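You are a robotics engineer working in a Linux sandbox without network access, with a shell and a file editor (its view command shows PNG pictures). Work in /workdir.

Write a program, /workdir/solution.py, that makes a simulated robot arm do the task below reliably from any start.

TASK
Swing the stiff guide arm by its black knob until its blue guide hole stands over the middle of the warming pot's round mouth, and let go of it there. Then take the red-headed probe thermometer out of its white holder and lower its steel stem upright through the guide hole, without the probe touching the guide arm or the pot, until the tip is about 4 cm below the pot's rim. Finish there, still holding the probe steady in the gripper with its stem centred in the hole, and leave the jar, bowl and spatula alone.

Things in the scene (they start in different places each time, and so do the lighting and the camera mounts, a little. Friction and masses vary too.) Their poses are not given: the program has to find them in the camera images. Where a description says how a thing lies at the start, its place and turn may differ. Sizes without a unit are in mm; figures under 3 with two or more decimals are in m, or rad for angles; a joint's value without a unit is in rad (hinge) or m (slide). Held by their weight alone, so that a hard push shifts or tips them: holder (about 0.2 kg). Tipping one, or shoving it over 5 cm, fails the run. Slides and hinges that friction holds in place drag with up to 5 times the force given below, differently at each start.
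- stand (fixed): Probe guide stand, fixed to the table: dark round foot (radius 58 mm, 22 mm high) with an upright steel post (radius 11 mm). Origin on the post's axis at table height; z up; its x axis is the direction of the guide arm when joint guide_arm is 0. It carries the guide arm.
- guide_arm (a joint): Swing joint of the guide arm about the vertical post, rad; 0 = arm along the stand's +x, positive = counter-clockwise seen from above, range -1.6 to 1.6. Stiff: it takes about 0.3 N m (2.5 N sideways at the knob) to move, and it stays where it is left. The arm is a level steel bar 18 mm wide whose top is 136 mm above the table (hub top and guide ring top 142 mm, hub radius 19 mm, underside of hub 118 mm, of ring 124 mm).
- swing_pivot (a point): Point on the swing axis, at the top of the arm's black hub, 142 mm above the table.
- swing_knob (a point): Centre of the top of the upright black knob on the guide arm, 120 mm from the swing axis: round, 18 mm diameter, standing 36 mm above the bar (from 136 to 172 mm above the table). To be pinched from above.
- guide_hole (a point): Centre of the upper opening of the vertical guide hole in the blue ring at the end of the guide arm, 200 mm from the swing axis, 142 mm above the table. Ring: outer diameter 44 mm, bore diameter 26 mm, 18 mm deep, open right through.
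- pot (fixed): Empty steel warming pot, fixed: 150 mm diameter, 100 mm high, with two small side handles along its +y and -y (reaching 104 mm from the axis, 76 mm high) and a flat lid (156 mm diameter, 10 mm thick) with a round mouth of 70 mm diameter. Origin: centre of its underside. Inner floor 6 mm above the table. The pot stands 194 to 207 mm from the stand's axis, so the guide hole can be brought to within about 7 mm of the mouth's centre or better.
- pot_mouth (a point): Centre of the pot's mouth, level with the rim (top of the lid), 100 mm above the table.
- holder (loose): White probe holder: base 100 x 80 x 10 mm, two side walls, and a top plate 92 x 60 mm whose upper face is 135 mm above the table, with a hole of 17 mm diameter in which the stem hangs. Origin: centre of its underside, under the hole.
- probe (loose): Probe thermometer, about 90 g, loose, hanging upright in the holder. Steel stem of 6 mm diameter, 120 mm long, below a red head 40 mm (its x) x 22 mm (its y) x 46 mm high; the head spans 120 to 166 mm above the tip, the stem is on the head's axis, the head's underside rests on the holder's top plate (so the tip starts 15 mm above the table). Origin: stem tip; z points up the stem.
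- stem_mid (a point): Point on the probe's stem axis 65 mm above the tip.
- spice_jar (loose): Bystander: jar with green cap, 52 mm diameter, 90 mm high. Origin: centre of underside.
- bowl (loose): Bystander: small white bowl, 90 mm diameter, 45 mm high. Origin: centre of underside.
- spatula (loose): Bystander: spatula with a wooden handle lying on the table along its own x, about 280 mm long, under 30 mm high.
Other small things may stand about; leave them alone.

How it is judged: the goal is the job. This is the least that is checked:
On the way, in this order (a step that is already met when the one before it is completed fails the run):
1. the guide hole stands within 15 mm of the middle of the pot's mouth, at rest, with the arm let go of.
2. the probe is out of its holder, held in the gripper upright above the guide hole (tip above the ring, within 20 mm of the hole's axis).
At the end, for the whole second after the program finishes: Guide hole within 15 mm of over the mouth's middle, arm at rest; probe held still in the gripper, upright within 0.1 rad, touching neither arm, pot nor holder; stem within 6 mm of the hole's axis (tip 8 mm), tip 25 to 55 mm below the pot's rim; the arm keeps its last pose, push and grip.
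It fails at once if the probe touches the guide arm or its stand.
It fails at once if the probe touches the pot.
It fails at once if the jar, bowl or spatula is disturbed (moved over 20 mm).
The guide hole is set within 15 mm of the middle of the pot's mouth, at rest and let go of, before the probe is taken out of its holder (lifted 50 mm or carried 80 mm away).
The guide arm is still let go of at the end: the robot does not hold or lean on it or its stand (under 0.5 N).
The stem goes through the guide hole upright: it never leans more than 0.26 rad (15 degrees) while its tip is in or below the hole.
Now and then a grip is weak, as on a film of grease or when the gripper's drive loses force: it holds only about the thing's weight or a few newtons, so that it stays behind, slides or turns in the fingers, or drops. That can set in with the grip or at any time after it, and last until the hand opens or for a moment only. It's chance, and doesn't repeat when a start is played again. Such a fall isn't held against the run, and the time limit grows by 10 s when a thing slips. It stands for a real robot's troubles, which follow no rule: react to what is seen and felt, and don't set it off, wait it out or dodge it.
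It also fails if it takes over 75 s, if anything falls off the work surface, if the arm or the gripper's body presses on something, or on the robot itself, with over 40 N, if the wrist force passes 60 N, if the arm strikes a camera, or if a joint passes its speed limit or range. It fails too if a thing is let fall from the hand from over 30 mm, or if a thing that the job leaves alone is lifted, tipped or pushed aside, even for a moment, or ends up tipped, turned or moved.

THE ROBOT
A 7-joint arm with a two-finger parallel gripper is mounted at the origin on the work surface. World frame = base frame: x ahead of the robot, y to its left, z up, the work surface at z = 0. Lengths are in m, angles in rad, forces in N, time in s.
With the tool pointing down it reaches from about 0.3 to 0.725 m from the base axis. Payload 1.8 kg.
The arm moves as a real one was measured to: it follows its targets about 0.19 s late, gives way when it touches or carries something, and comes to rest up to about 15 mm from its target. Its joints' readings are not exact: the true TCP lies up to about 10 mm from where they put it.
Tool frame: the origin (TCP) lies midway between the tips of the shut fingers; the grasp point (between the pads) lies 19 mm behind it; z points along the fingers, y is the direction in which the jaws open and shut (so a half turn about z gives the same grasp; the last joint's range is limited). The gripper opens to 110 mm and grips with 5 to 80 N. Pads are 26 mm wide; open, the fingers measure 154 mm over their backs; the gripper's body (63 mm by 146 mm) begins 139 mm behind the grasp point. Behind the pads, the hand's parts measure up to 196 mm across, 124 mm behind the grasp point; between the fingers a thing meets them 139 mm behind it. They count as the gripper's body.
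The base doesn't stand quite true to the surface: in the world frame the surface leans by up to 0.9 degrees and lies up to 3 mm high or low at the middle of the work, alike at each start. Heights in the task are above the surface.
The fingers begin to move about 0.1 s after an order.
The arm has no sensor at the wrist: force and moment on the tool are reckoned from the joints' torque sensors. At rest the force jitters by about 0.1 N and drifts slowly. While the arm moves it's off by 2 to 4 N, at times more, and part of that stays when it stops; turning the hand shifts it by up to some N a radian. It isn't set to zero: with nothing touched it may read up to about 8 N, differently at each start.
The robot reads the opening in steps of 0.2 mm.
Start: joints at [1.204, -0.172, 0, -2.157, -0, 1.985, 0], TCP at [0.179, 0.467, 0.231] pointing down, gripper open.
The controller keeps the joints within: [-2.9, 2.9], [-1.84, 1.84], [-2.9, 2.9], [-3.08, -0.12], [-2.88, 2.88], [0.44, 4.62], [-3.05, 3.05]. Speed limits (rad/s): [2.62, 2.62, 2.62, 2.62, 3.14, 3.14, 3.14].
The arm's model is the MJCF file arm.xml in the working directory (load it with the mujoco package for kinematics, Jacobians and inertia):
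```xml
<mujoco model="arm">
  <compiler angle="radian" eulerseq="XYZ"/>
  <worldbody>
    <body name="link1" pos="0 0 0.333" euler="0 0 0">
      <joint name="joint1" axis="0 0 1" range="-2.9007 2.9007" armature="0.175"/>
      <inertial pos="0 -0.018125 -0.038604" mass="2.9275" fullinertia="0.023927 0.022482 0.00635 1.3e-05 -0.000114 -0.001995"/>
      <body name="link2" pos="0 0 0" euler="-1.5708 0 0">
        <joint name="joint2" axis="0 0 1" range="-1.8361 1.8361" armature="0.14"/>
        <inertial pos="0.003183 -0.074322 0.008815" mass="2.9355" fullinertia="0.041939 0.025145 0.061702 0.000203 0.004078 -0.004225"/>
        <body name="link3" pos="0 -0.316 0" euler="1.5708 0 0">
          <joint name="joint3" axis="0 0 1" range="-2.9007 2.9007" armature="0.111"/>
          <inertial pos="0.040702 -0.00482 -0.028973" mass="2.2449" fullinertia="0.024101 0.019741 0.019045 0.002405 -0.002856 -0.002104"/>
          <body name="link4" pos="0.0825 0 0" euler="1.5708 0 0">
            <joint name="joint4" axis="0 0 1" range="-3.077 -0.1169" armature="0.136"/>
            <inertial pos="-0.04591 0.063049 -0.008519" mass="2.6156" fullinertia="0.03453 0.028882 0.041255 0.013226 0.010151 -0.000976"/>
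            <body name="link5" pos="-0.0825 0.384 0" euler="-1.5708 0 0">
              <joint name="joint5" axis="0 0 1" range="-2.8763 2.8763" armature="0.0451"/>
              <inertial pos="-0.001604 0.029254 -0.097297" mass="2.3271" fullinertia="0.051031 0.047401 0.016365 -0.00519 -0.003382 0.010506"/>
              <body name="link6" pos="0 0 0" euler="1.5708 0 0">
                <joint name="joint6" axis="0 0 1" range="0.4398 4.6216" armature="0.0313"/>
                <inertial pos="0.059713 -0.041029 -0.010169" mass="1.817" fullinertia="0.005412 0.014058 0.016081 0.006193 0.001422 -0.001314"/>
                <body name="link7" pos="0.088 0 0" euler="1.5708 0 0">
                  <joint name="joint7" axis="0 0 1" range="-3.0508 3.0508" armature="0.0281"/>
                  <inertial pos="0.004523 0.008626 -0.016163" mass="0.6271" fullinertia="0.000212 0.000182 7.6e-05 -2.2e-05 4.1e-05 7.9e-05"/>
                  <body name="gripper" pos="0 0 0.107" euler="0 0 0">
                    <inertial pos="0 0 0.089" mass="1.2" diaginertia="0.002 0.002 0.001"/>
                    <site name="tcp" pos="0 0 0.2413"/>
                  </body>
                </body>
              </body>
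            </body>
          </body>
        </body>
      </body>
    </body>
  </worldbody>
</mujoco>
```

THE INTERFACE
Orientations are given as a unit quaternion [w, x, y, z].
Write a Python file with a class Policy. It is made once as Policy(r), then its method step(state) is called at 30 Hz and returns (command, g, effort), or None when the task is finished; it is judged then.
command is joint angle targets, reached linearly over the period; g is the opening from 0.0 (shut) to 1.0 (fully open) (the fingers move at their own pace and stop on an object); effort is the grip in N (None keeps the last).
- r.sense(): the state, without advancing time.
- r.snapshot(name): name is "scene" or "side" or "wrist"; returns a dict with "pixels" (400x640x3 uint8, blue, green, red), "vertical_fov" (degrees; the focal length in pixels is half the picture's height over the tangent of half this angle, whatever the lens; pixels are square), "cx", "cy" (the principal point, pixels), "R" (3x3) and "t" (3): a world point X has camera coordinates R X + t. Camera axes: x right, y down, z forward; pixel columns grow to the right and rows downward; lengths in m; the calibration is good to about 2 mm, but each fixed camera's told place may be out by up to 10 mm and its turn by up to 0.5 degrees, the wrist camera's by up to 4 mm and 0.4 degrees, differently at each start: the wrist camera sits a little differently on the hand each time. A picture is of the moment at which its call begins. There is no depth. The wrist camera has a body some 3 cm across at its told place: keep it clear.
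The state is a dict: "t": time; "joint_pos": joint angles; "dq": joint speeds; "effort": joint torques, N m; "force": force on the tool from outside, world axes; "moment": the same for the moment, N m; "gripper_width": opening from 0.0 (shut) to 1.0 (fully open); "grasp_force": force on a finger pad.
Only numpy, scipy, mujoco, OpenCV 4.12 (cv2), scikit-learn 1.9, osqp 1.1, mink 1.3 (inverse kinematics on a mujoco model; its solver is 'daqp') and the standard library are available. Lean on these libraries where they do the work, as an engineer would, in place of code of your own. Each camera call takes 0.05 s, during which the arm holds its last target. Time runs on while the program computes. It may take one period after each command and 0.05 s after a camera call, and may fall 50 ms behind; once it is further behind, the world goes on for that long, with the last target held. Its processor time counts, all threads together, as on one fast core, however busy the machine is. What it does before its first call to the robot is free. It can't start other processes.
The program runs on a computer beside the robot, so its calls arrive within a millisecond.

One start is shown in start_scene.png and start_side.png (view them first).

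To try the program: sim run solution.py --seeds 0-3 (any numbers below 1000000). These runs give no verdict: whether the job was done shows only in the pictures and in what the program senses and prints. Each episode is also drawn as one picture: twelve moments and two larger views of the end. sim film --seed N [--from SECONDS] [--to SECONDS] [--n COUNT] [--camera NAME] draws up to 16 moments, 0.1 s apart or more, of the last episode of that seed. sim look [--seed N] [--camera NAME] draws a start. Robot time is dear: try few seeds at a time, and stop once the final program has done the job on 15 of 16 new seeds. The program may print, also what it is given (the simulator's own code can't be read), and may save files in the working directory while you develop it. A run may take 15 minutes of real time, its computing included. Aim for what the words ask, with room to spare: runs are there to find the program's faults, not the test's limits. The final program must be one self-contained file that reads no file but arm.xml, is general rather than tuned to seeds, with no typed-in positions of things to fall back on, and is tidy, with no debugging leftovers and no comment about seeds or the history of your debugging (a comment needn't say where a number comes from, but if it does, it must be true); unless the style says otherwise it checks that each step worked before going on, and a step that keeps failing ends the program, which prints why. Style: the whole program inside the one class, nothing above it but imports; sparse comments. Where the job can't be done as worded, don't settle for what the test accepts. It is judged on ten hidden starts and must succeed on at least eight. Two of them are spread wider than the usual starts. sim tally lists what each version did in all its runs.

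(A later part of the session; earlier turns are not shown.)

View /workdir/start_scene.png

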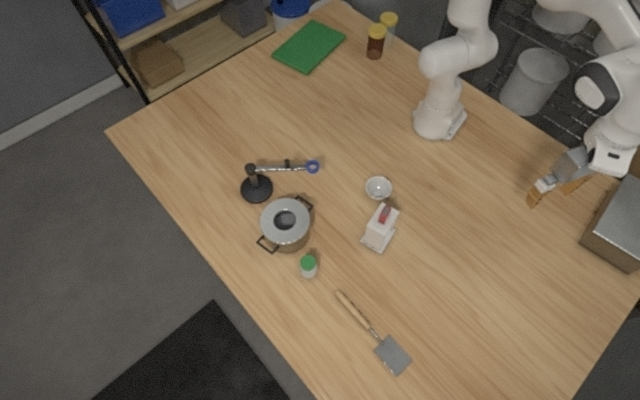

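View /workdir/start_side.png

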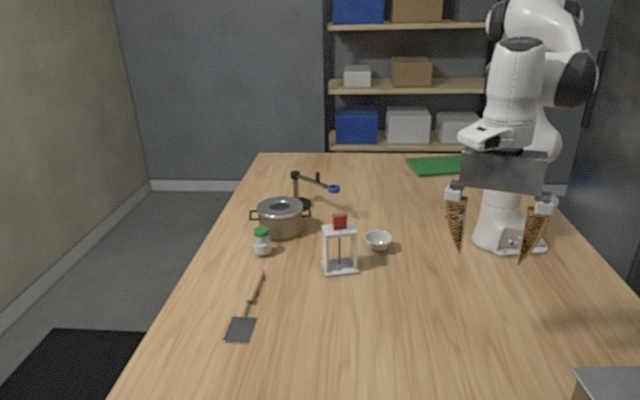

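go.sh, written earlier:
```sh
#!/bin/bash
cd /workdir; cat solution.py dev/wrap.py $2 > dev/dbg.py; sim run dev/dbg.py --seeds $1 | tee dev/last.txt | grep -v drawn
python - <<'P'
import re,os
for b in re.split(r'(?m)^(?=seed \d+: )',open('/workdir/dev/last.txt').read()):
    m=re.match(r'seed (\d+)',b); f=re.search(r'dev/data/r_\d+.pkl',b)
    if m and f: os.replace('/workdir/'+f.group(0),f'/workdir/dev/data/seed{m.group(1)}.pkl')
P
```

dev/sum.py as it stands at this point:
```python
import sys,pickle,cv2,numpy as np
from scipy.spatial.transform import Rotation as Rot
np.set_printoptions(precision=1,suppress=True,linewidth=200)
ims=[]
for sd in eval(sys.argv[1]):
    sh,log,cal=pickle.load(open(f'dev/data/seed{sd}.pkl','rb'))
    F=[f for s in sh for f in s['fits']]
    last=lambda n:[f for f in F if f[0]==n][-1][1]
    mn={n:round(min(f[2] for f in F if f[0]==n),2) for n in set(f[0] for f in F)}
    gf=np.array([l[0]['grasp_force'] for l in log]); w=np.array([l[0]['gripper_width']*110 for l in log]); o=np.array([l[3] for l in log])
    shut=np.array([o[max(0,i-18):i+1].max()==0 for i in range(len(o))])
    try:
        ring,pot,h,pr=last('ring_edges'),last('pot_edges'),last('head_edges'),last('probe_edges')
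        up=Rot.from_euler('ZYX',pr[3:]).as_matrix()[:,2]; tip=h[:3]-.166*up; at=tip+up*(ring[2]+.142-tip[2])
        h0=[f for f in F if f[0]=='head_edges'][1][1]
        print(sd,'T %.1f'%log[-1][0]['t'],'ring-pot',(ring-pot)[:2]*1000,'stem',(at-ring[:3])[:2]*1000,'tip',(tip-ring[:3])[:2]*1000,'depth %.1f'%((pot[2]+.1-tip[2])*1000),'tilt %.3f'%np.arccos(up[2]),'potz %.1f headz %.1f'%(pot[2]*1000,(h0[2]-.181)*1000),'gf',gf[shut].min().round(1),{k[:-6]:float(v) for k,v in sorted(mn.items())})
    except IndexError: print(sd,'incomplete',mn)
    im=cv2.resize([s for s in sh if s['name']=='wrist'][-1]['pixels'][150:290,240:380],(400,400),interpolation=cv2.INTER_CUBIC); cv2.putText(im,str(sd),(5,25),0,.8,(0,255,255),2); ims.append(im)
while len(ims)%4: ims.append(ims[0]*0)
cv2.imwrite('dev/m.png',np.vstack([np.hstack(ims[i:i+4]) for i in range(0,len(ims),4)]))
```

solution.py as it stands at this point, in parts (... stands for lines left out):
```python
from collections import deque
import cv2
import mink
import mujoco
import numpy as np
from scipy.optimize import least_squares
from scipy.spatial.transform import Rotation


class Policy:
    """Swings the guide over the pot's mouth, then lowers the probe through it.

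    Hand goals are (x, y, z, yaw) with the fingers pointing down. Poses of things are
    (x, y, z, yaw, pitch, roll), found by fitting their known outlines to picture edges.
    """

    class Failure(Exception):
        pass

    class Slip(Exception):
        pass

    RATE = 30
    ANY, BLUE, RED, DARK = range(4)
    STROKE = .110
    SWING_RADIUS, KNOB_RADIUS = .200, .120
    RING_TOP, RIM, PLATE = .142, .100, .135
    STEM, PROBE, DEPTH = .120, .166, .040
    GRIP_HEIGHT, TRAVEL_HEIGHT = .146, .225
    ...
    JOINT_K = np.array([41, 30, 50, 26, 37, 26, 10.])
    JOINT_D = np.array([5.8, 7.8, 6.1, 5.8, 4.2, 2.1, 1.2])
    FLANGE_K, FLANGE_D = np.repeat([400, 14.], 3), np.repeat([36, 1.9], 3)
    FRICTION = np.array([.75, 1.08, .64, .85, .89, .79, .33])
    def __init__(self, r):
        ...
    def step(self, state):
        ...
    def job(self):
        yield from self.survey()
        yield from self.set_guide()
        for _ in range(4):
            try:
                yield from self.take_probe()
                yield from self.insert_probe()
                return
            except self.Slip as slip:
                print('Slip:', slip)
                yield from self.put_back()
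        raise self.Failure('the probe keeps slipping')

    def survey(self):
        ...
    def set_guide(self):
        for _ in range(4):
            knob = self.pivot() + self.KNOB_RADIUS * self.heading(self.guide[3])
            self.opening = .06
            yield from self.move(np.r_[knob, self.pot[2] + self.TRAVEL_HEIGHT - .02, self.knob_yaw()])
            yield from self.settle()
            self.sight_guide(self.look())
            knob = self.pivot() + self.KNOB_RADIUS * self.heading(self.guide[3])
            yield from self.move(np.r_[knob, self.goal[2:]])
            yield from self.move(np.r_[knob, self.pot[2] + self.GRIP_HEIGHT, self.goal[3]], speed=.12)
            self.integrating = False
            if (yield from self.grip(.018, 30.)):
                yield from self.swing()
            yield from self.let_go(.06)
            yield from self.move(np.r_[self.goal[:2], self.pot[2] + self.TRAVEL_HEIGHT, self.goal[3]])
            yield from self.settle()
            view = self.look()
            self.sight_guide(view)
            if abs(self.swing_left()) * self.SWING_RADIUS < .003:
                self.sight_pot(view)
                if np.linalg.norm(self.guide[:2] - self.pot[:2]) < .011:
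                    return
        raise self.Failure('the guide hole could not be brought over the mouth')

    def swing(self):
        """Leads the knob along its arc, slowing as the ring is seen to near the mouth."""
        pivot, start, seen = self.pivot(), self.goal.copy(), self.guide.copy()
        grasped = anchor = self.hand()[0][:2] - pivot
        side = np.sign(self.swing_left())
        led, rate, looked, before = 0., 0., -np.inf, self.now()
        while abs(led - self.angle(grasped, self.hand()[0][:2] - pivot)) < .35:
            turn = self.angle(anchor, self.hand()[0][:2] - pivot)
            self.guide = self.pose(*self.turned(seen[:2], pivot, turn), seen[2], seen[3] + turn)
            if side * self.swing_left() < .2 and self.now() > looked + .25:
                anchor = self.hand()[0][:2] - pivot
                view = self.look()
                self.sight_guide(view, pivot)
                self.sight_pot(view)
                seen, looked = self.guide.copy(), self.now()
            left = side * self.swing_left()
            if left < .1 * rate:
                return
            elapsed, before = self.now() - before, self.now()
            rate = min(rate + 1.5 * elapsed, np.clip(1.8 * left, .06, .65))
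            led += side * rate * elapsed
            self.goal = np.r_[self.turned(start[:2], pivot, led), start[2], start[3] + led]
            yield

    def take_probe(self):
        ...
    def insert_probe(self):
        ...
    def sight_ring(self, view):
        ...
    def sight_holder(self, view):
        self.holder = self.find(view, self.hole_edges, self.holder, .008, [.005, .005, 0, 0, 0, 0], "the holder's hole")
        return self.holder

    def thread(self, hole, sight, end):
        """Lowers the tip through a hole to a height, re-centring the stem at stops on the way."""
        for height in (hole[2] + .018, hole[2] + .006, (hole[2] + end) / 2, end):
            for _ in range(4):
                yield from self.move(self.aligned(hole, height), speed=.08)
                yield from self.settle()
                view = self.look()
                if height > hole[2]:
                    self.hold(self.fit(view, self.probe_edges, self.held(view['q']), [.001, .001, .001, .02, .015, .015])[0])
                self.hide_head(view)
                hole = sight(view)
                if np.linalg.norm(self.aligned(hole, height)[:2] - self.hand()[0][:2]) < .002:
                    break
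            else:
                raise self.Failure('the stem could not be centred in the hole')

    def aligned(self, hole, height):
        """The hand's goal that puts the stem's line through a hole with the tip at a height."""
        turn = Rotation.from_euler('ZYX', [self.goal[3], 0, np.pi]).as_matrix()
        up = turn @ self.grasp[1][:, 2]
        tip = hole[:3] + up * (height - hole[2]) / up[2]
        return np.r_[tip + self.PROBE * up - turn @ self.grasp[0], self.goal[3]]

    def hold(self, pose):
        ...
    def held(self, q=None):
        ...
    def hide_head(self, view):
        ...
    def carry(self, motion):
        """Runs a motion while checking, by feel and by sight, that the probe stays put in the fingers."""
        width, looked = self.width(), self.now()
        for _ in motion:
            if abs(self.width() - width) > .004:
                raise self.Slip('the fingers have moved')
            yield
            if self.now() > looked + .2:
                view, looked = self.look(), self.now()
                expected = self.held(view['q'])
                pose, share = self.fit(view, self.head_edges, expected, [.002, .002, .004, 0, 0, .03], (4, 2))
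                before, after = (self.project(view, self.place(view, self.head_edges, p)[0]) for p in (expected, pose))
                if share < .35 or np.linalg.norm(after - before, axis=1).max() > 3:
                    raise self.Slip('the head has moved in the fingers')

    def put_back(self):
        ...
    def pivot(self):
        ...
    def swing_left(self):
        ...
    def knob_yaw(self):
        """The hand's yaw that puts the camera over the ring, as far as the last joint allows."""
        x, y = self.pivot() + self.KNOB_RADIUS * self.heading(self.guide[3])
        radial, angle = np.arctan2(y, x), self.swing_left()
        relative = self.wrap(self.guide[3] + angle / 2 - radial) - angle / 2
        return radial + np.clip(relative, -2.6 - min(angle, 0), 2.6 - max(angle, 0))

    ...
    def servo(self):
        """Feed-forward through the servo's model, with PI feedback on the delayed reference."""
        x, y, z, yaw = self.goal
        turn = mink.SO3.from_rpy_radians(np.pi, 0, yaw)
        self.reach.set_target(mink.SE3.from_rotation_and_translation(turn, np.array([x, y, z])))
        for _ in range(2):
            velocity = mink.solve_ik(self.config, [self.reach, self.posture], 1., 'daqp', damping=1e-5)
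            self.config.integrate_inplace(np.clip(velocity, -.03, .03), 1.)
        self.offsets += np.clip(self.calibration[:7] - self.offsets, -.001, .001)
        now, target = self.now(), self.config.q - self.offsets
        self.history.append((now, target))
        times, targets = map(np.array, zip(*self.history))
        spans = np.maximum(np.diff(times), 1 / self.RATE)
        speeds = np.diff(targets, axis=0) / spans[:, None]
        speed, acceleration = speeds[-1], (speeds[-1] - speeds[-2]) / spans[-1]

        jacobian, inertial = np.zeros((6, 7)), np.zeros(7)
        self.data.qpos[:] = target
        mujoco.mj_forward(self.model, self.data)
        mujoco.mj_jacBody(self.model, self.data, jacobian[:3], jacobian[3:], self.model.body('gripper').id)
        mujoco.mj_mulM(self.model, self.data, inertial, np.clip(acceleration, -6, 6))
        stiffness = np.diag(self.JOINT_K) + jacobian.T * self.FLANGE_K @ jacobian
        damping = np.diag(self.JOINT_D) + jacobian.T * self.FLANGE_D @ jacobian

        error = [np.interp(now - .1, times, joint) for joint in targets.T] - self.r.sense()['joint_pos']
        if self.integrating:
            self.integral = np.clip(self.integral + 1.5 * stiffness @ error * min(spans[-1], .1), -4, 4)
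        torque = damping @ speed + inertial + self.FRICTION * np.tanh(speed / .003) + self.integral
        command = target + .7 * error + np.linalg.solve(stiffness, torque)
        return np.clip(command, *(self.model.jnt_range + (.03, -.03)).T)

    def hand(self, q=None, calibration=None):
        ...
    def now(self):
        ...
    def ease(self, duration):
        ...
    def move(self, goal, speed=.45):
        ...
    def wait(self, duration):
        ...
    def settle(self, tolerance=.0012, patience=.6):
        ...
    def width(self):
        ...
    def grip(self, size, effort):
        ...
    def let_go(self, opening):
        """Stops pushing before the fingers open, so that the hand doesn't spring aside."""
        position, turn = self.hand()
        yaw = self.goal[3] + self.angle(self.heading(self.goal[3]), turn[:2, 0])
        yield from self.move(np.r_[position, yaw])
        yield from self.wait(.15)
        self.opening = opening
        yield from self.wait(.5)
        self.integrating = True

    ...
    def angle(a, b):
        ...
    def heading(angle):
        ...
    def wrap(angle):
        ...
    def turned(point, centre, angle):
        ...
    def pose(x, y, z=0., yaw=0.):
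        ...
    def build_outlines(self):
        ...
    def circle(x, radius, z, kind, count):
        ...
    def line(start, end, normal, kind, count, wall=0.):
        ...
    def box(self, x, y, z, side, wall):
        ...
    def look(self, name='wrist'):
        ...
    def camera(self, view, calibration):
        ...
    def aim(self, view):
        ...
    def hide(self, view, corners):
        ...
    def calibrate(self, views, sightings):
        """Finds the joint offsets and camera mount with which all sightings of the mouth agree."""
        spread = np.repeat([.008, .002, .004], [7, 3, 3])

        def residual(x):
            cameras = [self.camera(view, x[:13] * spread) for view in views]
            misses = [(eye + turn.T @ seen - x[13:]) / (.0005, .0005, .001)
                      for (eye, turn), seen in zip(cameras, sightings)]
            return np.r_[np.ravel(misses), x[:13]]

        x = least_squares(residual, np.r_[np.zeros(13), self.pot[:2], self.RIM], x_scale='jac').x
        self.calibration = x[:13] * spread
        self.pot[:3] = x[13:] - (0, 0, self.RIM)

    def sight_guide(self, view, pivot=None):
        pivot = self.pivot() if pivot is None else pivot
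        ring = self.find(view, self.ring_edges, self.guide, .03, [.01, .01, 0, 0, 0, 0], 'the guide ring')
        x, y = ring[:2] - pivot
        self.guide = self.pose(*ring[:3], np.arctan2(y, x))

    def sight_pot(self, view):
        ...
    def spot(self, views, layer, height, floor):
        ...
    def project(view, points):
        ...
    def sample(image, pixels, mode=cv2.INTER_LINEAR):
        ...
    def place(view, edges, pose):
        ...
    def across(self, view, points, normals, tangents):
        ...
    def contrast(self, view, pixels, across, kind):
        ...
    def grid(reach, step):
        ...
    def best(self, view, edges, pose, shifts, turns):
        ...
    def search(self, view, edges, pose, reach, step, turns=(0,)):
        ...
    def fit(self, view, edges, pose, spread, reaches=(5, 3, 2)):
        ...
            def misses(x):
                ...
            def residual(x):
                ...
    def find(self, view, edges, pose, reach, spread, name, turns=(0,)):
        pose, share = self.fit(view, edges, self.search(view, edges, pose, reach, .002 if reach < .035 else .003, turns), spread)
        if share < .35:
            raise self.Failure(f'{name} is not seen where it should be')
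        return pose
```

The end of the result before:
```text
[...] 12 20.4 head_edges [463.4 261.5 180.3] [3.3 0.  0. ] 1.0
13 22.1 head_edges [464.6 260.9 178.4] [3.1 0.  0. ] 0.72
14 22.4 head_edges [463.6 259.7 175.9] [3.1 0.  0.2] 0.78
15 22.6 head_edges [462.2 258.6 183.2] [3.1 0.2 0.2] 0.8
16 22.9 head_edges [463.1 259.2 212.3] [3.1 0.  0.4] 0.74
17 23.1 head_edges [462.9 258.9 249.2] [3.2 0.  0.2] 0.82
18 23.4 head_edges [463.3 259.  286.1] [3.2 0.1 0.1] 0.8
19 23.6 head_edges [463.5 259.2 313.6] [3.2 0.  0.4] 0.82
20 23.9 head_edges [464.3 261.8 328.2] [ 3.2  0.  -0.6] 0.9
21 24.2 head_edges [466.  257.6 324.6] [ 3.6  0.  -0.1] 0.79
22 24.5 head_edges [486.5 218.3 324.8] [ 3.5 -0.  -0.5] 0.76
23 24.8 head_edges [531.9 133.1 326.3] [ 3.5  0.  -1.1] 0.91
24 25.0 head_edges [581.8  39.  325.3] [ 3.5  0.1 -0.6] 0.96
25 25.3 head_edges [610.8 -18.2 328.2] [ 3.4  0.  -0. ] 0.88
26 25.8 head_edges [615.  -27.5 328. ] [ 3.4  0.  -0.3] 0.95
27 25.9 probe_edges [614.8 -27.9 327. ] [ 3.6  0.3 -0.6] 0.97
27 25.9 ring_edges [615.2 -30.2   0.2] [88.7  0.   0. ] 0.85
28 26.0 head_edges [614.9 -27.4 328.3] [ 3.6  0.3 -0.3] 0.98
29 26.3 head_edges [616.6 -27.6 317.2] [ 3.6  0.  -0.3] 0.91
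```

```bash
cd /workdir; cat > solution.py <<'E'
from collections import deque

import cv2
import mink
import mujoco
import numpy as np
from scipy.optimize import least_squares
from scipy.spatial.transform import Rotation


class Policy:
    """Swings the guide over the pot's mouth, then lowers the probe through it.

    The job is a generator that yields once per control period. Hand goals are (x, y, z, yaw)
    with the fingers pointing down. Poses of things are (x, y, z, yaw, pitch, roll), found by
    fitting their known outlines to edges in the pictures.
    """

    class Failure(Exception):
        pass

    class Slip(Exception):
        pass

    RATE, STROKE = 30, .110
    SWING_RADIUS, KNOB_RADIUS = .200, .120
    RING_TOP, RIM, PLATE = .142, .100, .135
    STEM, HEAD, HEAD_WIDTH, KNOB_WIDTH = .120, .046, .040, .018
    DEPTH, MAX_LEAN = .040, .05
    KNOB_GRIP_HEIGHT, TRAVEL_HEIGHT, TIP_TRAVEL_HEIGHT = .146, .225, .165
    ANY, BLUE, RED, DARK = range(4)

    # The arm's servo: stiffness and damping at the joints and the flange, and joint friction.
    JOINT_K = np.array([41, 30, 50, 26, 37, 26, 10.])
    JOINT_D = np.array([5.8, 7.8, 6.1, 5.8, 4.2, 2.1, 1.2])
    FLANGE_K, FLANGE_D = np.repeat([400, 14.], 3), np.repeat([36, 1.9], 3)
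    FRICTION = np.array([.75, 1.08, .64, .85, .89, .79, .33])

    def __init__(self, r):
        cv2.setNumThreads(1)
        self.r = r
        self.model = mujoco.MjModel.from_xml_path('arm.xml')
        self.data = mujoco.MjData(self.model)
        self.command_range = (self.model.jnt_range + (.03, -.03)).T
        self.model.jnt_range[3, 1] = -.6  # keeps the elbow short of straight
        self.config = mink.Configuration(self.model)
        self.limits = [mink.ConfigurationLimit(self.model, min_distance_from_limits=.03)]
        self.reach = mink.FrameTask('tcp', 'site', position_cost=1., orientation_cost=.5)
        self.posture = mink.PostureTask(self.model, cost=np.array([0, 0, .02, 0, 0, 0, 0]))
        self.posture.set_target(np.zeros(7))
        self.build_outlines()

        self.calibration = np.zeros(13)  # joint offsets, then the wrist camera's shift and turn
        self.offsets = np.zeros(7)
        self.integral, self.integrating = np.zeros(7), True
        self.state = r.sense()
        q = np.array(self.state['joint_pos'])
        self.config.update(q)
        self.history = deque([(self.now() - i / self.RATE, q) for i in range(5, 0, -1)], maxlen=5)
        self.goal = self.actual_goal()
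        self.opening, self.effort = self.STROKE, 30.
        self.guide = self.pot = self.probe = self.holder = self.grasp = None
        self.plan = self.job()

    def step(self, state):
        self.state = state
        try:
            if np.linalg.norm(state['force']) > 38:
                raise self.Failure('the hand has run into something')
            next(self.plan)
        except StopIteration:
            return None
        except self.Failure as failure:
            print('Stopped:', failure)
            return None
        return self.servo(), self.opening / self.STROKE, self.effort

    # ---- The job ----

    def job(self):
        yield from self.survey()
        yield from self.set_guide()
        holding = False
        for _ in range(5):
            try:
                if not holding:
                    yield from self.take_probe()
                yield from self.insert_probe()
                return
            except self.Slip as slip:
                print('Slip:', slip)
                holding = yield from self.recover()
        raise self.Failure('the probe keeps slipping')

    def survey(self):
        """Finds things roughly with the fixed cameras, then calibrates on the pot from the wrist."""
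        views = [self.look('scene'), self.look('side')]
        self.probe = self.pose(*self.spot(views, self.RED, self.PLATE + self.HEAD / 2, .04))
        ring = self.pose(*self.spot(views, self.BLUE, self.RING_TOP - .007, 0.))
        self.guide = self.search(views[0], self.guide_edges, self.turns(ring, np.pi, .04), self.grid(.008, .004))
        shifts = self.grid(.225, .005)
        shifts = shifts[abs(np.linalg.norm(shifts, axis=1) - self.SWING_RADIUS) < .025]
        self.pot = self.search(views[0], self.pot_edges, [self.pose(*self.pivot())], shifts)

        yaw = self.bearing(self.pot)
        middle, near = (self.guide[:2] + self.pivot() + self.pot[:2]) / 3, self.pot[:2] - .04 * self.heading(yaw)
        stations = [(middle, .42, yaw), (near, .41, yaw), (near, .235, yaw), (near, .32, self.knob_yaw())]
        views, sightings = [], []
        for place, height, yaw in stations:
            furthest = .088 + np.sqrt(.685 ** 2 - (height + .015) ** 2)
            yield from self.move(np.r_[place * min(1, furthest / np.linalg.norm(place)), height, yaw])
            yield from self.wait(.3)
            view = self.look()
            self.pot = self.find(view, 'the pot', self.pot_edges, [self.pot], self.grid(.045, .003), (.01, .01, .01))
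            views.append(view)
            sightings.append(view['R'] @ (self.pot[:3] + (0, 0, self.RIM) - view['eye']))
        self.calibrate(views, sightings)
        self.guide[2] = self.pot[2]
        self.guide = self.find(self.aim(views[0]), 'the guide arm', self.guide_edges,
                               self.turns(self.guide, .12, .03), self.grid(.045, .003), (.01, .01, .001, .1))
        self.guide[2] = self.pot[2]

    def set_guide(self):
        for _ in range(4):
            self.opening = .06
            yield from self.move(np.r_[self.knob(), self.pot[2] + self.TRAVEL_HEIGHT - .02, self.knob_yaw()])
            yield from self.settle()
            self.sight_ring(self.look())
            yield from self.move(np.r_[self.knob(), self.goal[2:]])
            yield from self.move(np.r_[self.knob(), self.pot[2] + self.KNOB_GRIP_HEIGHT, self.goal[3]], .12)
            self.integrating = False
            if (yield from self.grip(self.KNOB_WIDTH, 30.)):
                yield from self.swing()
            yield from self.let_go(.06)
            yield from self.move(np.r_[self.goal[:2], self.pot[2] + self.TRAVEL_HEIGHT, self.goal[3]], .25)
            yield from self.wait(.3)
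            view = self.look()
            self.sight_ring(view)
            if abs(self.swing_left()) < .05:
                self.sight_pot(view)
            if abs(self.swing_left()) < .018 and np.linalg.norm(self.guide[:2] - self.pot[:2]) < .011:
                return
        raise self.Failure('the guide hole could not be brought over the mouth')

    def swing(self):
        """Leads the knob along its arc, slowing as the ring is seen to near the mouth."""
        pivot, start, seen, width = self.pivot(), self.goal.copy(), self.guide.copy(), self.width()
        grasped = sighted = self.hand()[0][:2] - pivot
        side = np.sign(self.swing_left())
        led, rate, looked, before = 0., 0., self.now(), self.now()
        while abs(self.width() - width) < .006:
            radius = self.hand()[0][:2] - pivot
            turn = self.angle(sighted, radius)
            self.guide = self.pose(*self.turned(seen[:2], pivot, turn), seen[2], seen[3] + turn)
            if self.now() > looked + .25:
                view = self.look()
                self.sight_ring(view)
                if abs(self.swing_left()) < .2:
                    self.sight_pot(view)
                seen, sighted, looked = self.guide.copy(), radius, self.now()
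            left = side * self.swing_left()
            stuck = abs(led - self.angle(grasped, radius)) > .3
            if left < .1 * rate or stuck or np.linalg.norm(pivot + radius - self.knob()) > .012:
                return
            elapsed, before = min(self.now() - before, .12), self.now()
            rate = min(rate + 1.5 * elapsed, np.clip(1.8 * left, .06, .6))
            led += side * rate * elapsed
            self.goal = np.r_[self.turned(start[:2], pivot, led), start[2], start[3] + led]
            yield

    def take_probe(self):
        """Grips the head across its width, which leaves the stem in view, and lifts the probe clear."""
        self.opening = .075
        yaw = self.bearing(self.probe) + np.clip(self.goal[3] - self.bearing(self.goal), -1, 1)
        yield from self.move(np.r_[self.probe[:2] - .03 * self.heading(yaw), self.pot[2] + .27, yaw])
        yield from self.wait(.3)
        guess = self.pose(*self.probe[:2], self.pot[2] + self.PLATE + self.HEAD + .003, yaw - np.pi / 2)
        spread = (.01, .01, .005, .2)
        self.probe = self.find(self.look(), "the probe's upright head", self.head_edges,
                               self.turns(guess, np.pi / 2, .12), self.grid(.042, .003), spread)
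        yield from self.move(np.r_[self.probe[:2], self.probe[2] + .02, self.probe[3] + np.pi / 2])
        yield from self.settle()
        self.probe = self.find(self.look(), "the probe's head", self.head_edges, [self.probe], self.grid(.006, .001), spread)
        seat = self.probe[2] - self.HEAD
        if self.holder is None:
            self.holder = self.pose(*self.probe[:2], seat)
        yield from self.move(np.r_[self.probe[:2], self.goal[2], self.probe[3] + np.pi / 2])
        yield from self.move(np.r_[self.probe[:2], seat + .010, self.goal[3]], .12)
        yield from self.settle()
        self.hold(self.probe)
        if not (yield from self.grip(self.HEAD_WIDTH, 40.)):
            raise self.Slip('the fingers did not close on the head')
        self.hold(self.fit(self.look(), self.panel_edges, self.probe, (.004, .004, .001, .05))[0])
        yield from self.carry(self.move(self.goal + (0, 0, self.pot[2] + self.TIP_TRAVEL_HEIGHT - self.tip()[2], 0), .16))

    def insert_probe(self):
        end = self.pot[2] + self.RIM - self.DEPTH
        yield from self.carry(self.thread(self.ring(), self.sight_ring, end, self.MAX_LEAN))
        if abs(self.tip()[2] - end) > .006 or np.linalg.norm(self.guide[:2] - self.pot[:2]) > .013:
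            raise self.Failure('the probe did not end where it should')

    def recover(self):
        """After a slip, returns True if the grip still serves, or else opens the hand for a new one."""
        try:
            self.gauge()
            before = self.grasp[0]
            yield from self.wait(.25)
            self.gauge()
            steady = np.linalg.norm(self.grasp[0] - before) < .0015 and self.grasp[0][2] < -.018
            if steady and self.lean() < self.MAX_LEAN and not self.over(self.holder):
                return True
            yield from self.carry(self.thread(self.holder, self.sight_holder, self.holder[2] - self.STEM + .002), True)
        except self.Slip as slip:
            print('Slip:', slip)
        self.probe = min(self.holder, self.ring(), key=lambda hole: np.linalg.norm(hole[:2] - self.goal[:2]))
        yield from self.let_go(.075)
        yield from self.move(np.r_[self.goal[:2], max(self.goal[2], self.pot[2] + self.TRAVEL_HEIGHT), self.goal[3]], .25)
        return False

    def thread(self, hole, sight, end, max_lean=.3):
        """Takes the tip through a hole down to a height, re-centring the stem at stops on the way."""
        if not self.over(hole):
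            rise = self.pot[2] + self.TIP_TRAVEL_HEIGHT - self.tip()[2]
            if rise > .004:
                yield from self.move(self.goal + np.r_[self.axis() * (rise + .01), 0], .16)
            yaw = self.goal[3] + self.bearing(hole) - self.bearing(self.goal)
            yield from self.move(np.r_[self.aligned(hole, hole[2] + .015, yaw)[:2], self.goal[2], yaw])
        stops = [height for height in (hole[2] + .015, hole[2] - .025) if height < self.tip()[2] + .015]
        for height in (*stops, end):
            for tolerance in (.0015, .0015, .002, .003):
                yield from self.move(self.aligned(hole, height, self.goal[3]), .1)
                yield from self.settle(.3)
                view = self.look()
                if height > hole[2]:
                    self.hold(self.fit(view, self.probe_edges, self.held(), (.001, .001, .0005, .02, .015, .015))[0])
                if self.lean() > max_lean:
                    raise self.Slip('the probe has turned in the fingers')
                self.hide_head(view)
                hole = sight(view)
                tip, axis = self.tip(), self.axis()
                if np.linalg.norm(tip + axis * (hole[2] - tip[2]) / axis[2] - hole[:3]) < tolerance:
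                    break
            else:
                raise self.Failure('the stem could not be centred in the hole')

    def carry(self, motion, may_slide=False):
        """Runs a motion while checking, by feel and by sight, that the probe stays put in the fingers."""
        reference, looked = None if may_slide else self.panel(self.look()), self.now()
        for _ in motion:
            yield
            self.feel()
            if self.now() > looked + .2:
                if may_slide:
                    self.gauge()
                elif np.linalg.norm(self.panel(self.look()) - reference, axis=1).max() > 2.5:
                    raise self.Slip('the head has moved in the fingers')
                looked = self.now()

    # ---- Where things are ----

    def pivot(self):
        return self.guide[:2] - self.SWING_RADIUS * self.heading(self.guide[3])

    def knob(self):
        return self.pivot() + self.KNOB_RADIUS * self.heading(self.guide[3])

    def ring(self):
        return self.pose(*self.guide[:2], self.guide[2] + self.RING_TOP)

    def swing_left(self):
        return self.angle(self.heading(self.guide[3]), self.pot[:2] - self.pivot())

    def knob_yaw(self):
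        """The hand's yaw that puts the camera over the ring, as far as the last joint allows."""
        radial, swing = self.bearing(self.knob()), self.swing_left()
        relative = self.angle(self.knob(), self.heading(self.guide[3] + swing / 2)) - swing / 2
        return radial + np.clip(relative, -2.6 - min(swing, 0), 2.6 - max(swing, 0))

    def sight_ring(self, view):
        pivot = self.pivot()
        arc = [np.r_[radius * self.heading(self.guide[3] + turn) + pivot - self.guide[:2], 0]
               for turn in np.arange(-.3, .3, .01) for radius in self.SWING_RADIUS + np.arange(-.006, .007, .002)]
        ring = self.find(view, 'the guide ring', self.ring_edges, [self.guide], np.array(arc), (.01, .01))
        self.guide = self.pose(*ring[:3], self.bearing(ring[:2] - pivot))
        return self.ring()

    def sight_pot(self, view):
        self.pot = self.find(view, 'the pot', self.pot_edges, [self.pot], self.grid(.006, .002), (.01, .01))

    def sight_holder(self, view):
        if self.tip()[2] > self.holder[2]:
            self.holder = self.find(view, "the holder's hole", self.hole_edges, [self.holder],
                                    self.grid(.008, .001), (.005, .005))
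        return self.holder

    # ---- The probe in the hand ----

    def hold(self, pose):
        position, turn = self.hand()
        self.grasp = turn.T @ (pose[:3] - position), turn.T @ self.matrix(pose)

    def held(self):
        position, turn = self.hand()
        return np.r_[position + turn @ self.grasp[0], Rotation.from_matrix(turn @ self.grasp[1]).as_euler('ZYX')]

    def axis(self):
        return self.matrix(self.held())[:, 2]

    def tip(self):
        return self.held()[:3] - (self.STEM + self.HEAD) * self.axis()

    def lean(self):
        return np.linalg.norm(self.axis()[:2])

    def over(self, hole):
        tip, axis = self.tip(), self.axis()
        return np.linalg.norm(tip + axis * (hole[2] - tip[2]) / axis[2] - hole[:3]) < .012

    def aligned(self, hole, height, yaw):
        """The hand's goal that puts the stem's line through a hole with the tip at a height."""
        turn = self.matrix([0, 0, 0, yaw, 0, np.pi])
        axis = turn @ self.grasp[1][:, 2]
        top = hole[:3] + axis * ((height - hole[2]) / axis[2] + self.STEM + self.HEAD)
        return np.r_[top - turn @ self.grasp[0], yaw]

    def feel(self):
        if self.width() < self.HEAD_WIDTH - .012:
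            raise self.Slip('the probe has left the fingers')

    def panel(self, view):
        """Where the outline of the held head's top panel lies in a picture."""
        pose, share = self.fit(view, self.panel_edges, self.held(), (.003, .003, .005), (4, 2))
        if share < .5:
            raise self.Slip('the head is not where it was in the fingers')
        return self.project(view, self.place(view, self.panel_edges, pose)[0])

    def gauge(self):
        """Measures afresh how the probe sits in the fingers, wherever it may have slid or turned."""
        self.feel()
        view, pose = self.look(), self.held()
        across = self.hand()[1][:, 0]
        shifts = np.array([x * across + (0, 0, z) for x in np.arange(-.008, .009, .001) for z in np.arange(-.032, .005, .002)])
        poses = [pose + (0, 0, 0, 0, 0, roll) for roll in np.arange(-.24, .25, .03)]
        pose = self.search(view, self.probe_edges, poses, shifts)
        pose = self.fit(view, self.probe_edges, pose, (.002, .002, .004, .02, .015, .05), (3, 2))[0]
        self.hold(pose)
        self.panel(view)
        if self.grasp[0][2] > -.004:
            raise self.Slip('the probe has left the fingers')

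    def hide_head(self, view):
        pose = self.held()
        corners = [(x, y, z) for x in (-.021, .021) for y in (-.012, .012) for z in (0, -self.HEAD)]
        self.hide(view, pose[:3] + corners @ self.matrix(pose).T)

    # ---- Motion ----

    def servo(self):
        """Feed-forward through the servo's model, with PI feedback on the delayed reference."""
        turn = mink.SO3.from_rpy_radians(np.pi, 0, self.goal[3])
        self.reach.set_target(mink.SE3.from_rotation_and_translation(turn, self.goal[:3]))
        now = self.now()
        allowed = .9 * np.clip(now - self.history[-1][0], 1 / self.RATE, .1)
        for _ in range(2):
            change = mink.solve_ik(self.config, [self.reach, self.posture], 1., 'daqp', 1e-5, limits=self.limits)
            self.config.integrate_inplace(change / max(1, abs(change).max() / allowed), 1.)
        self.offsets += np.clip(self.calibration[:7] - self.offsets, -.001, .001)
        target = self.config.q - self.offsets
        self.history.append((now, target))
        times, targets = map(np.array, zip(*self.history))
        spans = np.maximum(np.diff(times), 1 / self.RATE)
        speeds = np.diff(targets, axis=0) / spans[:, None]
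        speed, acceleration = speeds[-1], np.clip((speeds[-1] - speeds[-2]) / spans[-1], -6, 6)

        jacobian, inertial = np.zeros((6, 7)), np.zeros(7)
        self.data.qpos[:] = target
        mujoco.mj_forward(self.model, self.data)
        mujoco.mj_jacBody(self.model, self.data, jacobian[:3], jacobian[3:], self.model.body('gripper').id)
        mujoco.mj_mulM(self.model, self.data, inertial, acceleration)
        stiffness = np.diag(self.JOINT_K) + jacobian.T * self.FLANGE_K @ jacobian
        damping = np.diag(self.JOINT_D) + jacobian.T * self.FLANGE_D @ jacobian

        error = np.array([np.interp(now - .1, times, joint) for joint in targets.T]) - self.r.sense()['joint_pos']
        if self.integrating:
            self.integral = np.clip(self.integral + 1.5 * stiffness @ error * min(spans[-1], .1), -4, 4)
        torque = damping @ speed + inertial + self.FRICTION * np.tanh(speed / .003) + self.integral
        return np.clip(target + .7 * error + np.linalg.solve(stiffness, torque), *self.command_range)

    def hand(self, q=None, calibration=None):
        q = self.state['joint_pos'] if q is None else q
        self.data.qpos[:] = q + (self.calibration if calibration is None else calibration)[:7]
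        mujoco.mj_kinematics(self.model, self.data)
        return self.data.site_xpos[0].copy(), self.data.site_xmat[0].reshape(3, 3).copy()

    def actual_goal(self):
        position, turn = self.hand()
        return np.r_[position, self.bearing(position) + self.angle(position[:2], turn[:2, 0])]

    def now(self):
        return self.r.sense()['t']

    def width(self):
        return self.state['gripper_width'] * self.STROKE

    def move(self, goal, speed=.45):
        start, change = self.goal.copy(), goal - self.goal
        distance, turn = np.linalg.norm(change[:3]), abs(change[3])
        duration = max(1.9 * distance / speed, 2.4 * np.sqrt(distance), 1.1 * turn, np.sqrt(turn), .2)
        u, before = 0., self.now() - 1 / self.RATE
        while u < 1:
            u, before = min(1., u + min(self.now() - before, .1) / duration), self.now()
            self.goal = start + u ** 3 * (10 - 15 * u + 6 * u ** 2) * change
            yield

    def wait(self, duration):
        end = self.now() + duration
        while self.now() < end:
            yield

    def settle(self, patience=.6):
        yield from self.wait(.2)
        for _ in self.wait(patience):
            if np.linalg.norm(self.hand()[0] - self.goal[:3]) < .0012 and abs(self.state['dq']).max() < .02:
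                return
            yield

    def grip(self, size, effort):
        self.opening, self.effort = 0., effort
        widths = deque(maxlen=4)
        yield from self.wait(.25)
        for _ in self.wait(1.5):
            widths.append(self.width())
            if len(widths) == 4 and np.ptp(widths) < .0005:
                break
            yield
        return -.007 < self.width() - size < .004

    def let_go(self, opening):
        """Stops pushing before the fingers open, so that the hand doesn't spring aside."""
        yield from self.move(self.actual_goal())
        yield from self.wait(.15)
        self.opening = opening
        yield from self.wait(.5)
        self.integrating = True
        if self.width() < opening - .01:
            raise self.Failure('the fingers did not open')

    # ---- Geometry ----

    @staticmethod
    def pose(x, y, z=0., yaw=0.):
        return np.array([x, y, z, yaw, 0., 0.])

    @staticmethod
    def matrix(pose):
        return Rotation.from_euler('ZYX', pose[3:]).as_matrix()

    @staticmethod
    def heading(angle):
        return np.array([np.cos(angle), np.sin(angle)])

    @staticmethod
    def bearing(point):
        return np.arctan2(point[1], point[0])

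    @staticmethod
    def angle(a, b):
        return np.arctan2(a[0] * b[1] - a[1] * b[0], a @ b)

    @staticmethod
    def turned(point, centre, angle):
        c, s = np.cos(angle), np.sin(angle)
        return centre + np.array([[c, -s], [s, c]]) @ (point - centre)

    @staticmethod
    def turns(pose, reach, step):
        return [pose + (0, 0, 0, turn, 0, 0) for turn in np.arange(-reach, reach + step / 2, step)]

    @staticmethod
    def grid(reach, step):
        line = np.arange(-reach, reach + step / 2, step)
        return np.stack(np.meshgrid(line, line, [0.]), axis=-1).reshape(-1, 3)

    # ---- Outlines: rows of point, outward normal, tangent, height of the wall below, kind of edge ----

    def build_outlines(self):
        circle, top = self.circle, self.RING_TOP
        self.pot_edges = np.vstack([circle(0, .0777, self.RIM, self.ANY, 72), circle(0, .0354, self.RIM, self.ANY, 48)])
        self.hole_edges = circle(0, .0085, 0, self.ANY, 32)

        # The guide's origin is on the table under the ring, with x pointing away from the post.
        knob, hub = self.KNOB_RADIUS - self.SWING_RADIUS, -self.SWING_RADIUS
        self.ring_edges = np.vstack([circle(0, .022, top, self.BLUE, 48), circle(0, -.013, top, self.BLUE, 32)])
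        bar = [self.line((-.175, y, .136), (-.03, y, .136), (0, np.sign(y), 0), self.ANY, 12) for y in (-.009, .009)]
        self.guide_edges = np.vstack([self.ring_edges, *bar, circle(knob, .009, .172, self.ANY, 28),
                                      circle(hub, .019, top, self.ANY, 36), circle(hub, .056, .01, self.DARK, 24)])

        # The probe's origin is the middle of the grey panel on its head; when held, its y faces the camera.
        tip = -self.STEM - self.HEAD
        self.panel_edges = self.box(.015, .007, 0, -1, 0)
        self.head_edges = np.vstack([self.panel_edges, self.box(.0195, .0105, -.001, 1, .044)])
        stem = [self.line((x, 0, tip + .005), (x, 0, tip + .06), (np.sign(x), 0, 0), self.ANY, 14) for x in (-.003, .003)]
        self.probe_edges = np.vstack([self.head_edges[self.head_edges[:, 0] ** 2 < .017 ** 2], *stem,
                                      self.line((-.001, .0027, tip), (.001, .0027, tip), (0, 1, 0), self.ANY, 8)])

    @staticmethod
    def circle(x, radius, z, kind, count):
        """A negative radius makes a bore."""
        angle = np.linspace(0, 2 * np.pi, count, endpoint=False)
        c, s, o, side = np.cos(angle), np.sin(angle), np.zeros(count), np.sign(radius)
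        return np.c_[x + abs(radius) * c, abs(radius) * s, o + z, side * c, side * s, o, -s, c, o, o, o + kind]

    @staticmethod
    def line(start, end, normal, kind, count, wall=0.):
        along = np.subtract(end, start)
        return np.c_[np.linspace(start, end, count),
                     np.tile([*normal, *along / np.linalg.norm(along), wall, kind], (count, 1))]

    def box(self, x, y, z, side, wall):
        return np.vstack([edge for s in (-1, 1) for edge in (
            self.line((-.8 * x, s * y, z), (.8 * x, s * y, z), (0, s * side, 0), self.RED, 10, wall),
            self.line((s * x, -.7 * y, z), (s * x, .7 * y, z), (s * side, 0, 0), self.RED, 8, wall))])

    # ---- Vision ----

    def look(self, name='wrist'):
        self.state = self.r.sense()
        shot = self.r.snapshot(name)
        b, g, r = cv2.split(cv2.GaussianBlur(shot['pixels'].astype(np.float32), (0, 0), .8))
        total = b + g + r + 60
        # Up close, blue is not scaled by local brightness, so that the ring's top stands out from its walls.
        blue = (b - np.maximum(r, g)) / (total.mean() if name == 'wrist' else total)
        red = np.minimum(r - g, r - 2 * g + b) / total
        focal = b.shape[0] / 2 / np.tan(np.radians(shot['vertical_fov']) / 2)
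        view = {'layers': cv2.merge([.35 * np.log(total), blue, red, (r - b) / total]),
                'K': np.array([[focal, 0, shot['cx']], [0, focal, shot['cy']], [0, 0, 1]]),
                'R': np.array(shot['R']), 'eye': -np.transpose(shot['R']) @ shot['t'],
                'seen': np.ones(b.shape, np.uint8), 'q': np.array(self.state['joint_pos'])}
        if name == 'wrist':
            position, turn = self.hand(calibration=np.zeros(13))
            view['mount'] = turn.T @ (view['eye'] - position), turn.T @ view['R'].T
            self.aim(view)
            if self.opening > 0:
                self.hide_fingers(view)
        return view

    def camera(self, view, calibration):
        position, turn = self.hand(view['q'], calibration)
        shift, tilt = view['mount']
        return (position + turn @ (shift + calibration[7:10]),
                (turn @ Rotation.from_rotvec(calibration[10:]).as_matrix() @ tilt).T)

    def aim(self, view):
        view['eye'], view['R'] = self.camera(view, self.calibration)
        return view

    def hide(self, view, corners):
        cv2.fillConvexPoly(view['seen'], cv2.convexHull(self.project(view, corners).round().astype(np.int32)), 0)

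    def hide_fingers(self, view):
        position, turn = self.hand()
        for side in (-1, 1):
            finger = [(x, side * (self.width() / 2 + y), z) for x in (-.015, .015)
                      for y, z in ((0, .002), (.004, .002), (0, -.12), (.04, -.12))]
            self.hide(view, position + finger @ turn.T)

    def calibrate(self, views, sightings):
        """Finds the joint offsets and camera mount with which all sightings of the mouth agree."""
        spread = np.repeat([.008, .002, .004], [7, 3, 3])

        def residual(x):
            cameras = [self.camera(view, x[:13] * spread) for view in views]
            misses = [(eye + turn.T @ seen - x[13:]) / (.0005, .0005, .0015)
                      for (eye, turn), seen in zip(cameras, sightings)]
            return np.r_[np.ravel(misses), x[:13]]

        x = least_squares(residual, np.r_[np.zeros(13), self.pot[:2], self.RIM], x_scale='jac').x
        if abs(residual(x)).max() > 6:
            raise self.Failure('the sightings of the pot disagree')
        self.calibration = x[:13] * spread
        self.pot[:3] = x[13:] - (0, 0, self.RIM)

    def spot(self, views, layer, height, floor):
        """Where, at that height and within reach, both fixed cameras see a small patch of a colour."""
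        x, y = np.meshgrid(np.arange(0, .85, .005), np.arange(-.75, .75, .005))
        plane = np.dstack([x, y, np.full_like(x, height)])
        maps = []
        for view in views:
            colour = self.sample(np.clip(view['layers'][..., layer] - floor, 0, .15), self.project(view, plane))
            maps.append(np.maximum(cv2.GaussianBlur(colour, (0, 0), 2.5) - cv2.GaussianBlur(colour, (0, 0), 8), 0))
        score = maps[0] * (cv2.dilate(maps[1], np.ones((21, 11))) + .002) * (abs(np.hypot(x, y) - .52) < .3)
        return plane.reshape(-1, 3)[score.argmax(), :2]

    @staticmethod
    def project(view, points):
        h = (points - view['eye']) @ (view['K'] @ view['R']).T
        return h[..., :2] / h[..., 2:]

    @staticmethod
    def sample(image, pixels, mode=cv2.INTER_LINEAR):
        return cv2.remap(image, pixels.astype(np.float32), None, mode)

    def place(self, view, edges, pose):
        turn = self.matrix(pose)
        points, normals, tangents = edges[:, :3] @ turn.T + pose[:3], edges[:, 3:6] @ turn.T, edges[:, 6:9] @ turn.T
        wall_shows = np.sum((view['eye'] - points) * normals, axis=1) > 0
        return points - np.outer(wall_shows * edges[:, 9], turn[:, 2]), normals, tangents

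    def across(self, view, points, normals, tangents):
        pixels = self.project(view, points)
        across = (self.project(view, points + .001 * tangents) - pixels)[:, ::-1] * (1, -1)
        across *= np.sign(np.sum(across * (self.project(view, points + .001 * normals) - pixels), axis=1))[:, None]
        return across / (np.linalg.norm(across, axis=1, keepdims=True) + 1e-9)

    def contrast(self, view, pixels, across, kind):
        inner, outer = pixels - across, pixels + across
        step = self.sample(view['layers'], inner) - self.sample(view['layers'], outer)
        seen = self.sample(view['seen'], inner, cv2.INTER_NEAREST) * self.sample(view['seen'], outer, cv2.INTER_NEAREST)
        by_kind = [abs(step[..., 0]) + abs(step[..., 3]), step[..., 1], step[..., 2], -step[..., 0]]
        return seen * np.choose(kind.astype(int), by_kind), seen

    def search(self, view, edges, poses, shifts):
        """The one of the shifted poses whose outline lies on the strongest edges."""
        trials = []
        for pose in poses:
            placed = self.place(view, edges, pose)
            pixels = self.project(view, placed[0] + shifts[:, None])
            contrast = self.contrast(view, pixels, 1.5 * self.across(view, *placed), edges[:, 10])[0]
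            score = np.clip(contrast, -.1, .1).mean(axis=1)
            trials.append((score.max(), pose + np.r_[shifts[score.argmax()], 0, 0, 0]))
        return max(trials, key=lambda trial: trial[0])[1]

    def fit(self, view, edges, pose, spread, reaches=(5, 3, 2)):
        """Refines a pose's first len(spread) terms; also returns the share of the outline that agrees."""
        free = np.eye(len(spread), 6) * np.array(spread)[:, None]
        x = np.zeros(len(free))
        for reach in reaches:
            placed = self.place(view, edges, pose + x @ free)
            pixels, across = self.project(view, placed[0]), self.across(view, *placed)
            steps = np.arange(-reach, reach + .1, .25)
            contrast, seen = self.contrast(view, pixels[:, None] + steps[:, None] * across[:, None],
                                           across[:, None], edges[:, 10:])
            peak, seen = contrast.argmax(axis=1), seen.all(axis=1)
            good = seen & (peak > 0) & (peak < len(steps) - 1) & (contrast.max(axis=1) > .012)
            if good.sum() < 8:
                return pose, 0.
            found, across = (pixels + steps[peak, None] * across)[good], across[good]

            def misses(x):
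                points = self.place(view, edges[good], pose + x @ free)[0]
                return np.sum((self.project(view, points) - found) * across, axis=1)

            def residual(x):
                miss = misses(x)
                return np.r_[2 * miss / np.sqrt(1 + 2 * abs(miss)), x]

            x = least_squares(residual, x, max_nfev=8, xtol=1e-3).x
        return pose + x @ free, np.sum(abs(misses(x)) < 1.2) / max(seen.sum(), len(edges) / 3)

    def find(self, view, name, edges, poses, shifts, spread):
        pose, share = self.fit(view, edges, self.search(view, edges, poses, shifts), spread)
        if share < .4:
            raise self.Failure(f'{name} is not seen where it should be')
        return pose
E
sed -i "s/last('head_edges'),last/last('panel_edges'),last/" dev/sum.py
dev/go.sh 8-11; python dev/sum.py 'range(8,12)'
```

```text
seed 8: ran (6.49 s, 0.07 s of it while the program computed)
  peaks (forces smoothed over 0.04 s; joint_speed as a share of its limit): {'wrist_N': 10.09, 'joint_speed': 0.75}
  printed:
    Stopped: the pot is not seen where it should be
    dev/data/r_1799214009704333.pkl cal [0. 0. 0. 0. 0. 0. 0. 0. 0. 0. 0. 0. 0.]
seed 9: ran (30.66 s, 0.23 s of it while the program computed)
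  peaks (forces smoothed over 0.04 s; joint_speed as a share of its limit): {'wrist_N': 5.46, 'joint_speed': 0.57}
  printed:
    dev/data/r_1799214048875232.pkl cal [ 0.  -1.8 -3.9  0.6 15.3 -5.8 -1.  -0.5 -0.2  0.   3.1 -2.3 -0.2]
seed 10: ran (32.37 s, 0.24 s of it while the program computed)
  peaks (forces smoothed over 0.04 s; joint_speed as a share of its limit): {'wrist_N': 6.49, 'joint_speed': 0.55}
  printed:
    dev/data/r_1799214038579539.pkl cal [-0.   0.   0.6 -0.1 15.  -6.7 -2.8  1.2  2.9  0.  -1.8  1.8 -1.6]
seed 11: ran (35.32 s, 0.23 s of it while the program computed)
  peaks (forces smoothed over 0.04 s; joint_speed as a share of its limit): {'wrist_N': 6.37, 'joint_speed': 0.55}
  printed:
    dev/data/r_1799214055394271.pkl cal [-0.  -0.2 -0.6 -1.3 16.4 -6.7 -3.3  2.1 -0.6  0.   4.9  2.3 -0.6]
4 run
8 incomplete {'pot_edges': np.float64(0.21)}
9 T 29.2 ring-pot [ 0.3 -1.7] stem [ 1.1 -0.6] tip [ 2.4 -1.1] depth 38.3 tilt 0.018 potz 0.2 headz 5.3 gf 30.0 {'guide': 0.73, 'head': 0.78, 'panel': 0.94, 'pot': 0.68, 'probe': 0.89, 'ring': 0.8}
10 T 30.9 ring-pot [-0.3 -1. ] stem [1.1 0.2] tip [ 2.  -0.2] depth 37.3 tilt 0.013 potz -2.2 headz -3.1 gf 30.0 {'guide': 0.67, 'head': 0.89, 'panel': 1.0, 'pot': 0.55, 'probe': 0.87, 'ring': 0.82}
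11 T 33.9 ring-pot [0.5 0.2] stem [-0.4  0.5] tip [-0.6  0.2] depth 38.2 tilt 0.004 potz -3.1 headz -1.3 gf 19.5 {'guide': 0.65, 'head': 0.97, 'panel': 1.0, 'pot': 0.63, 'probe': 0.86, 'ring': 0.84}
```

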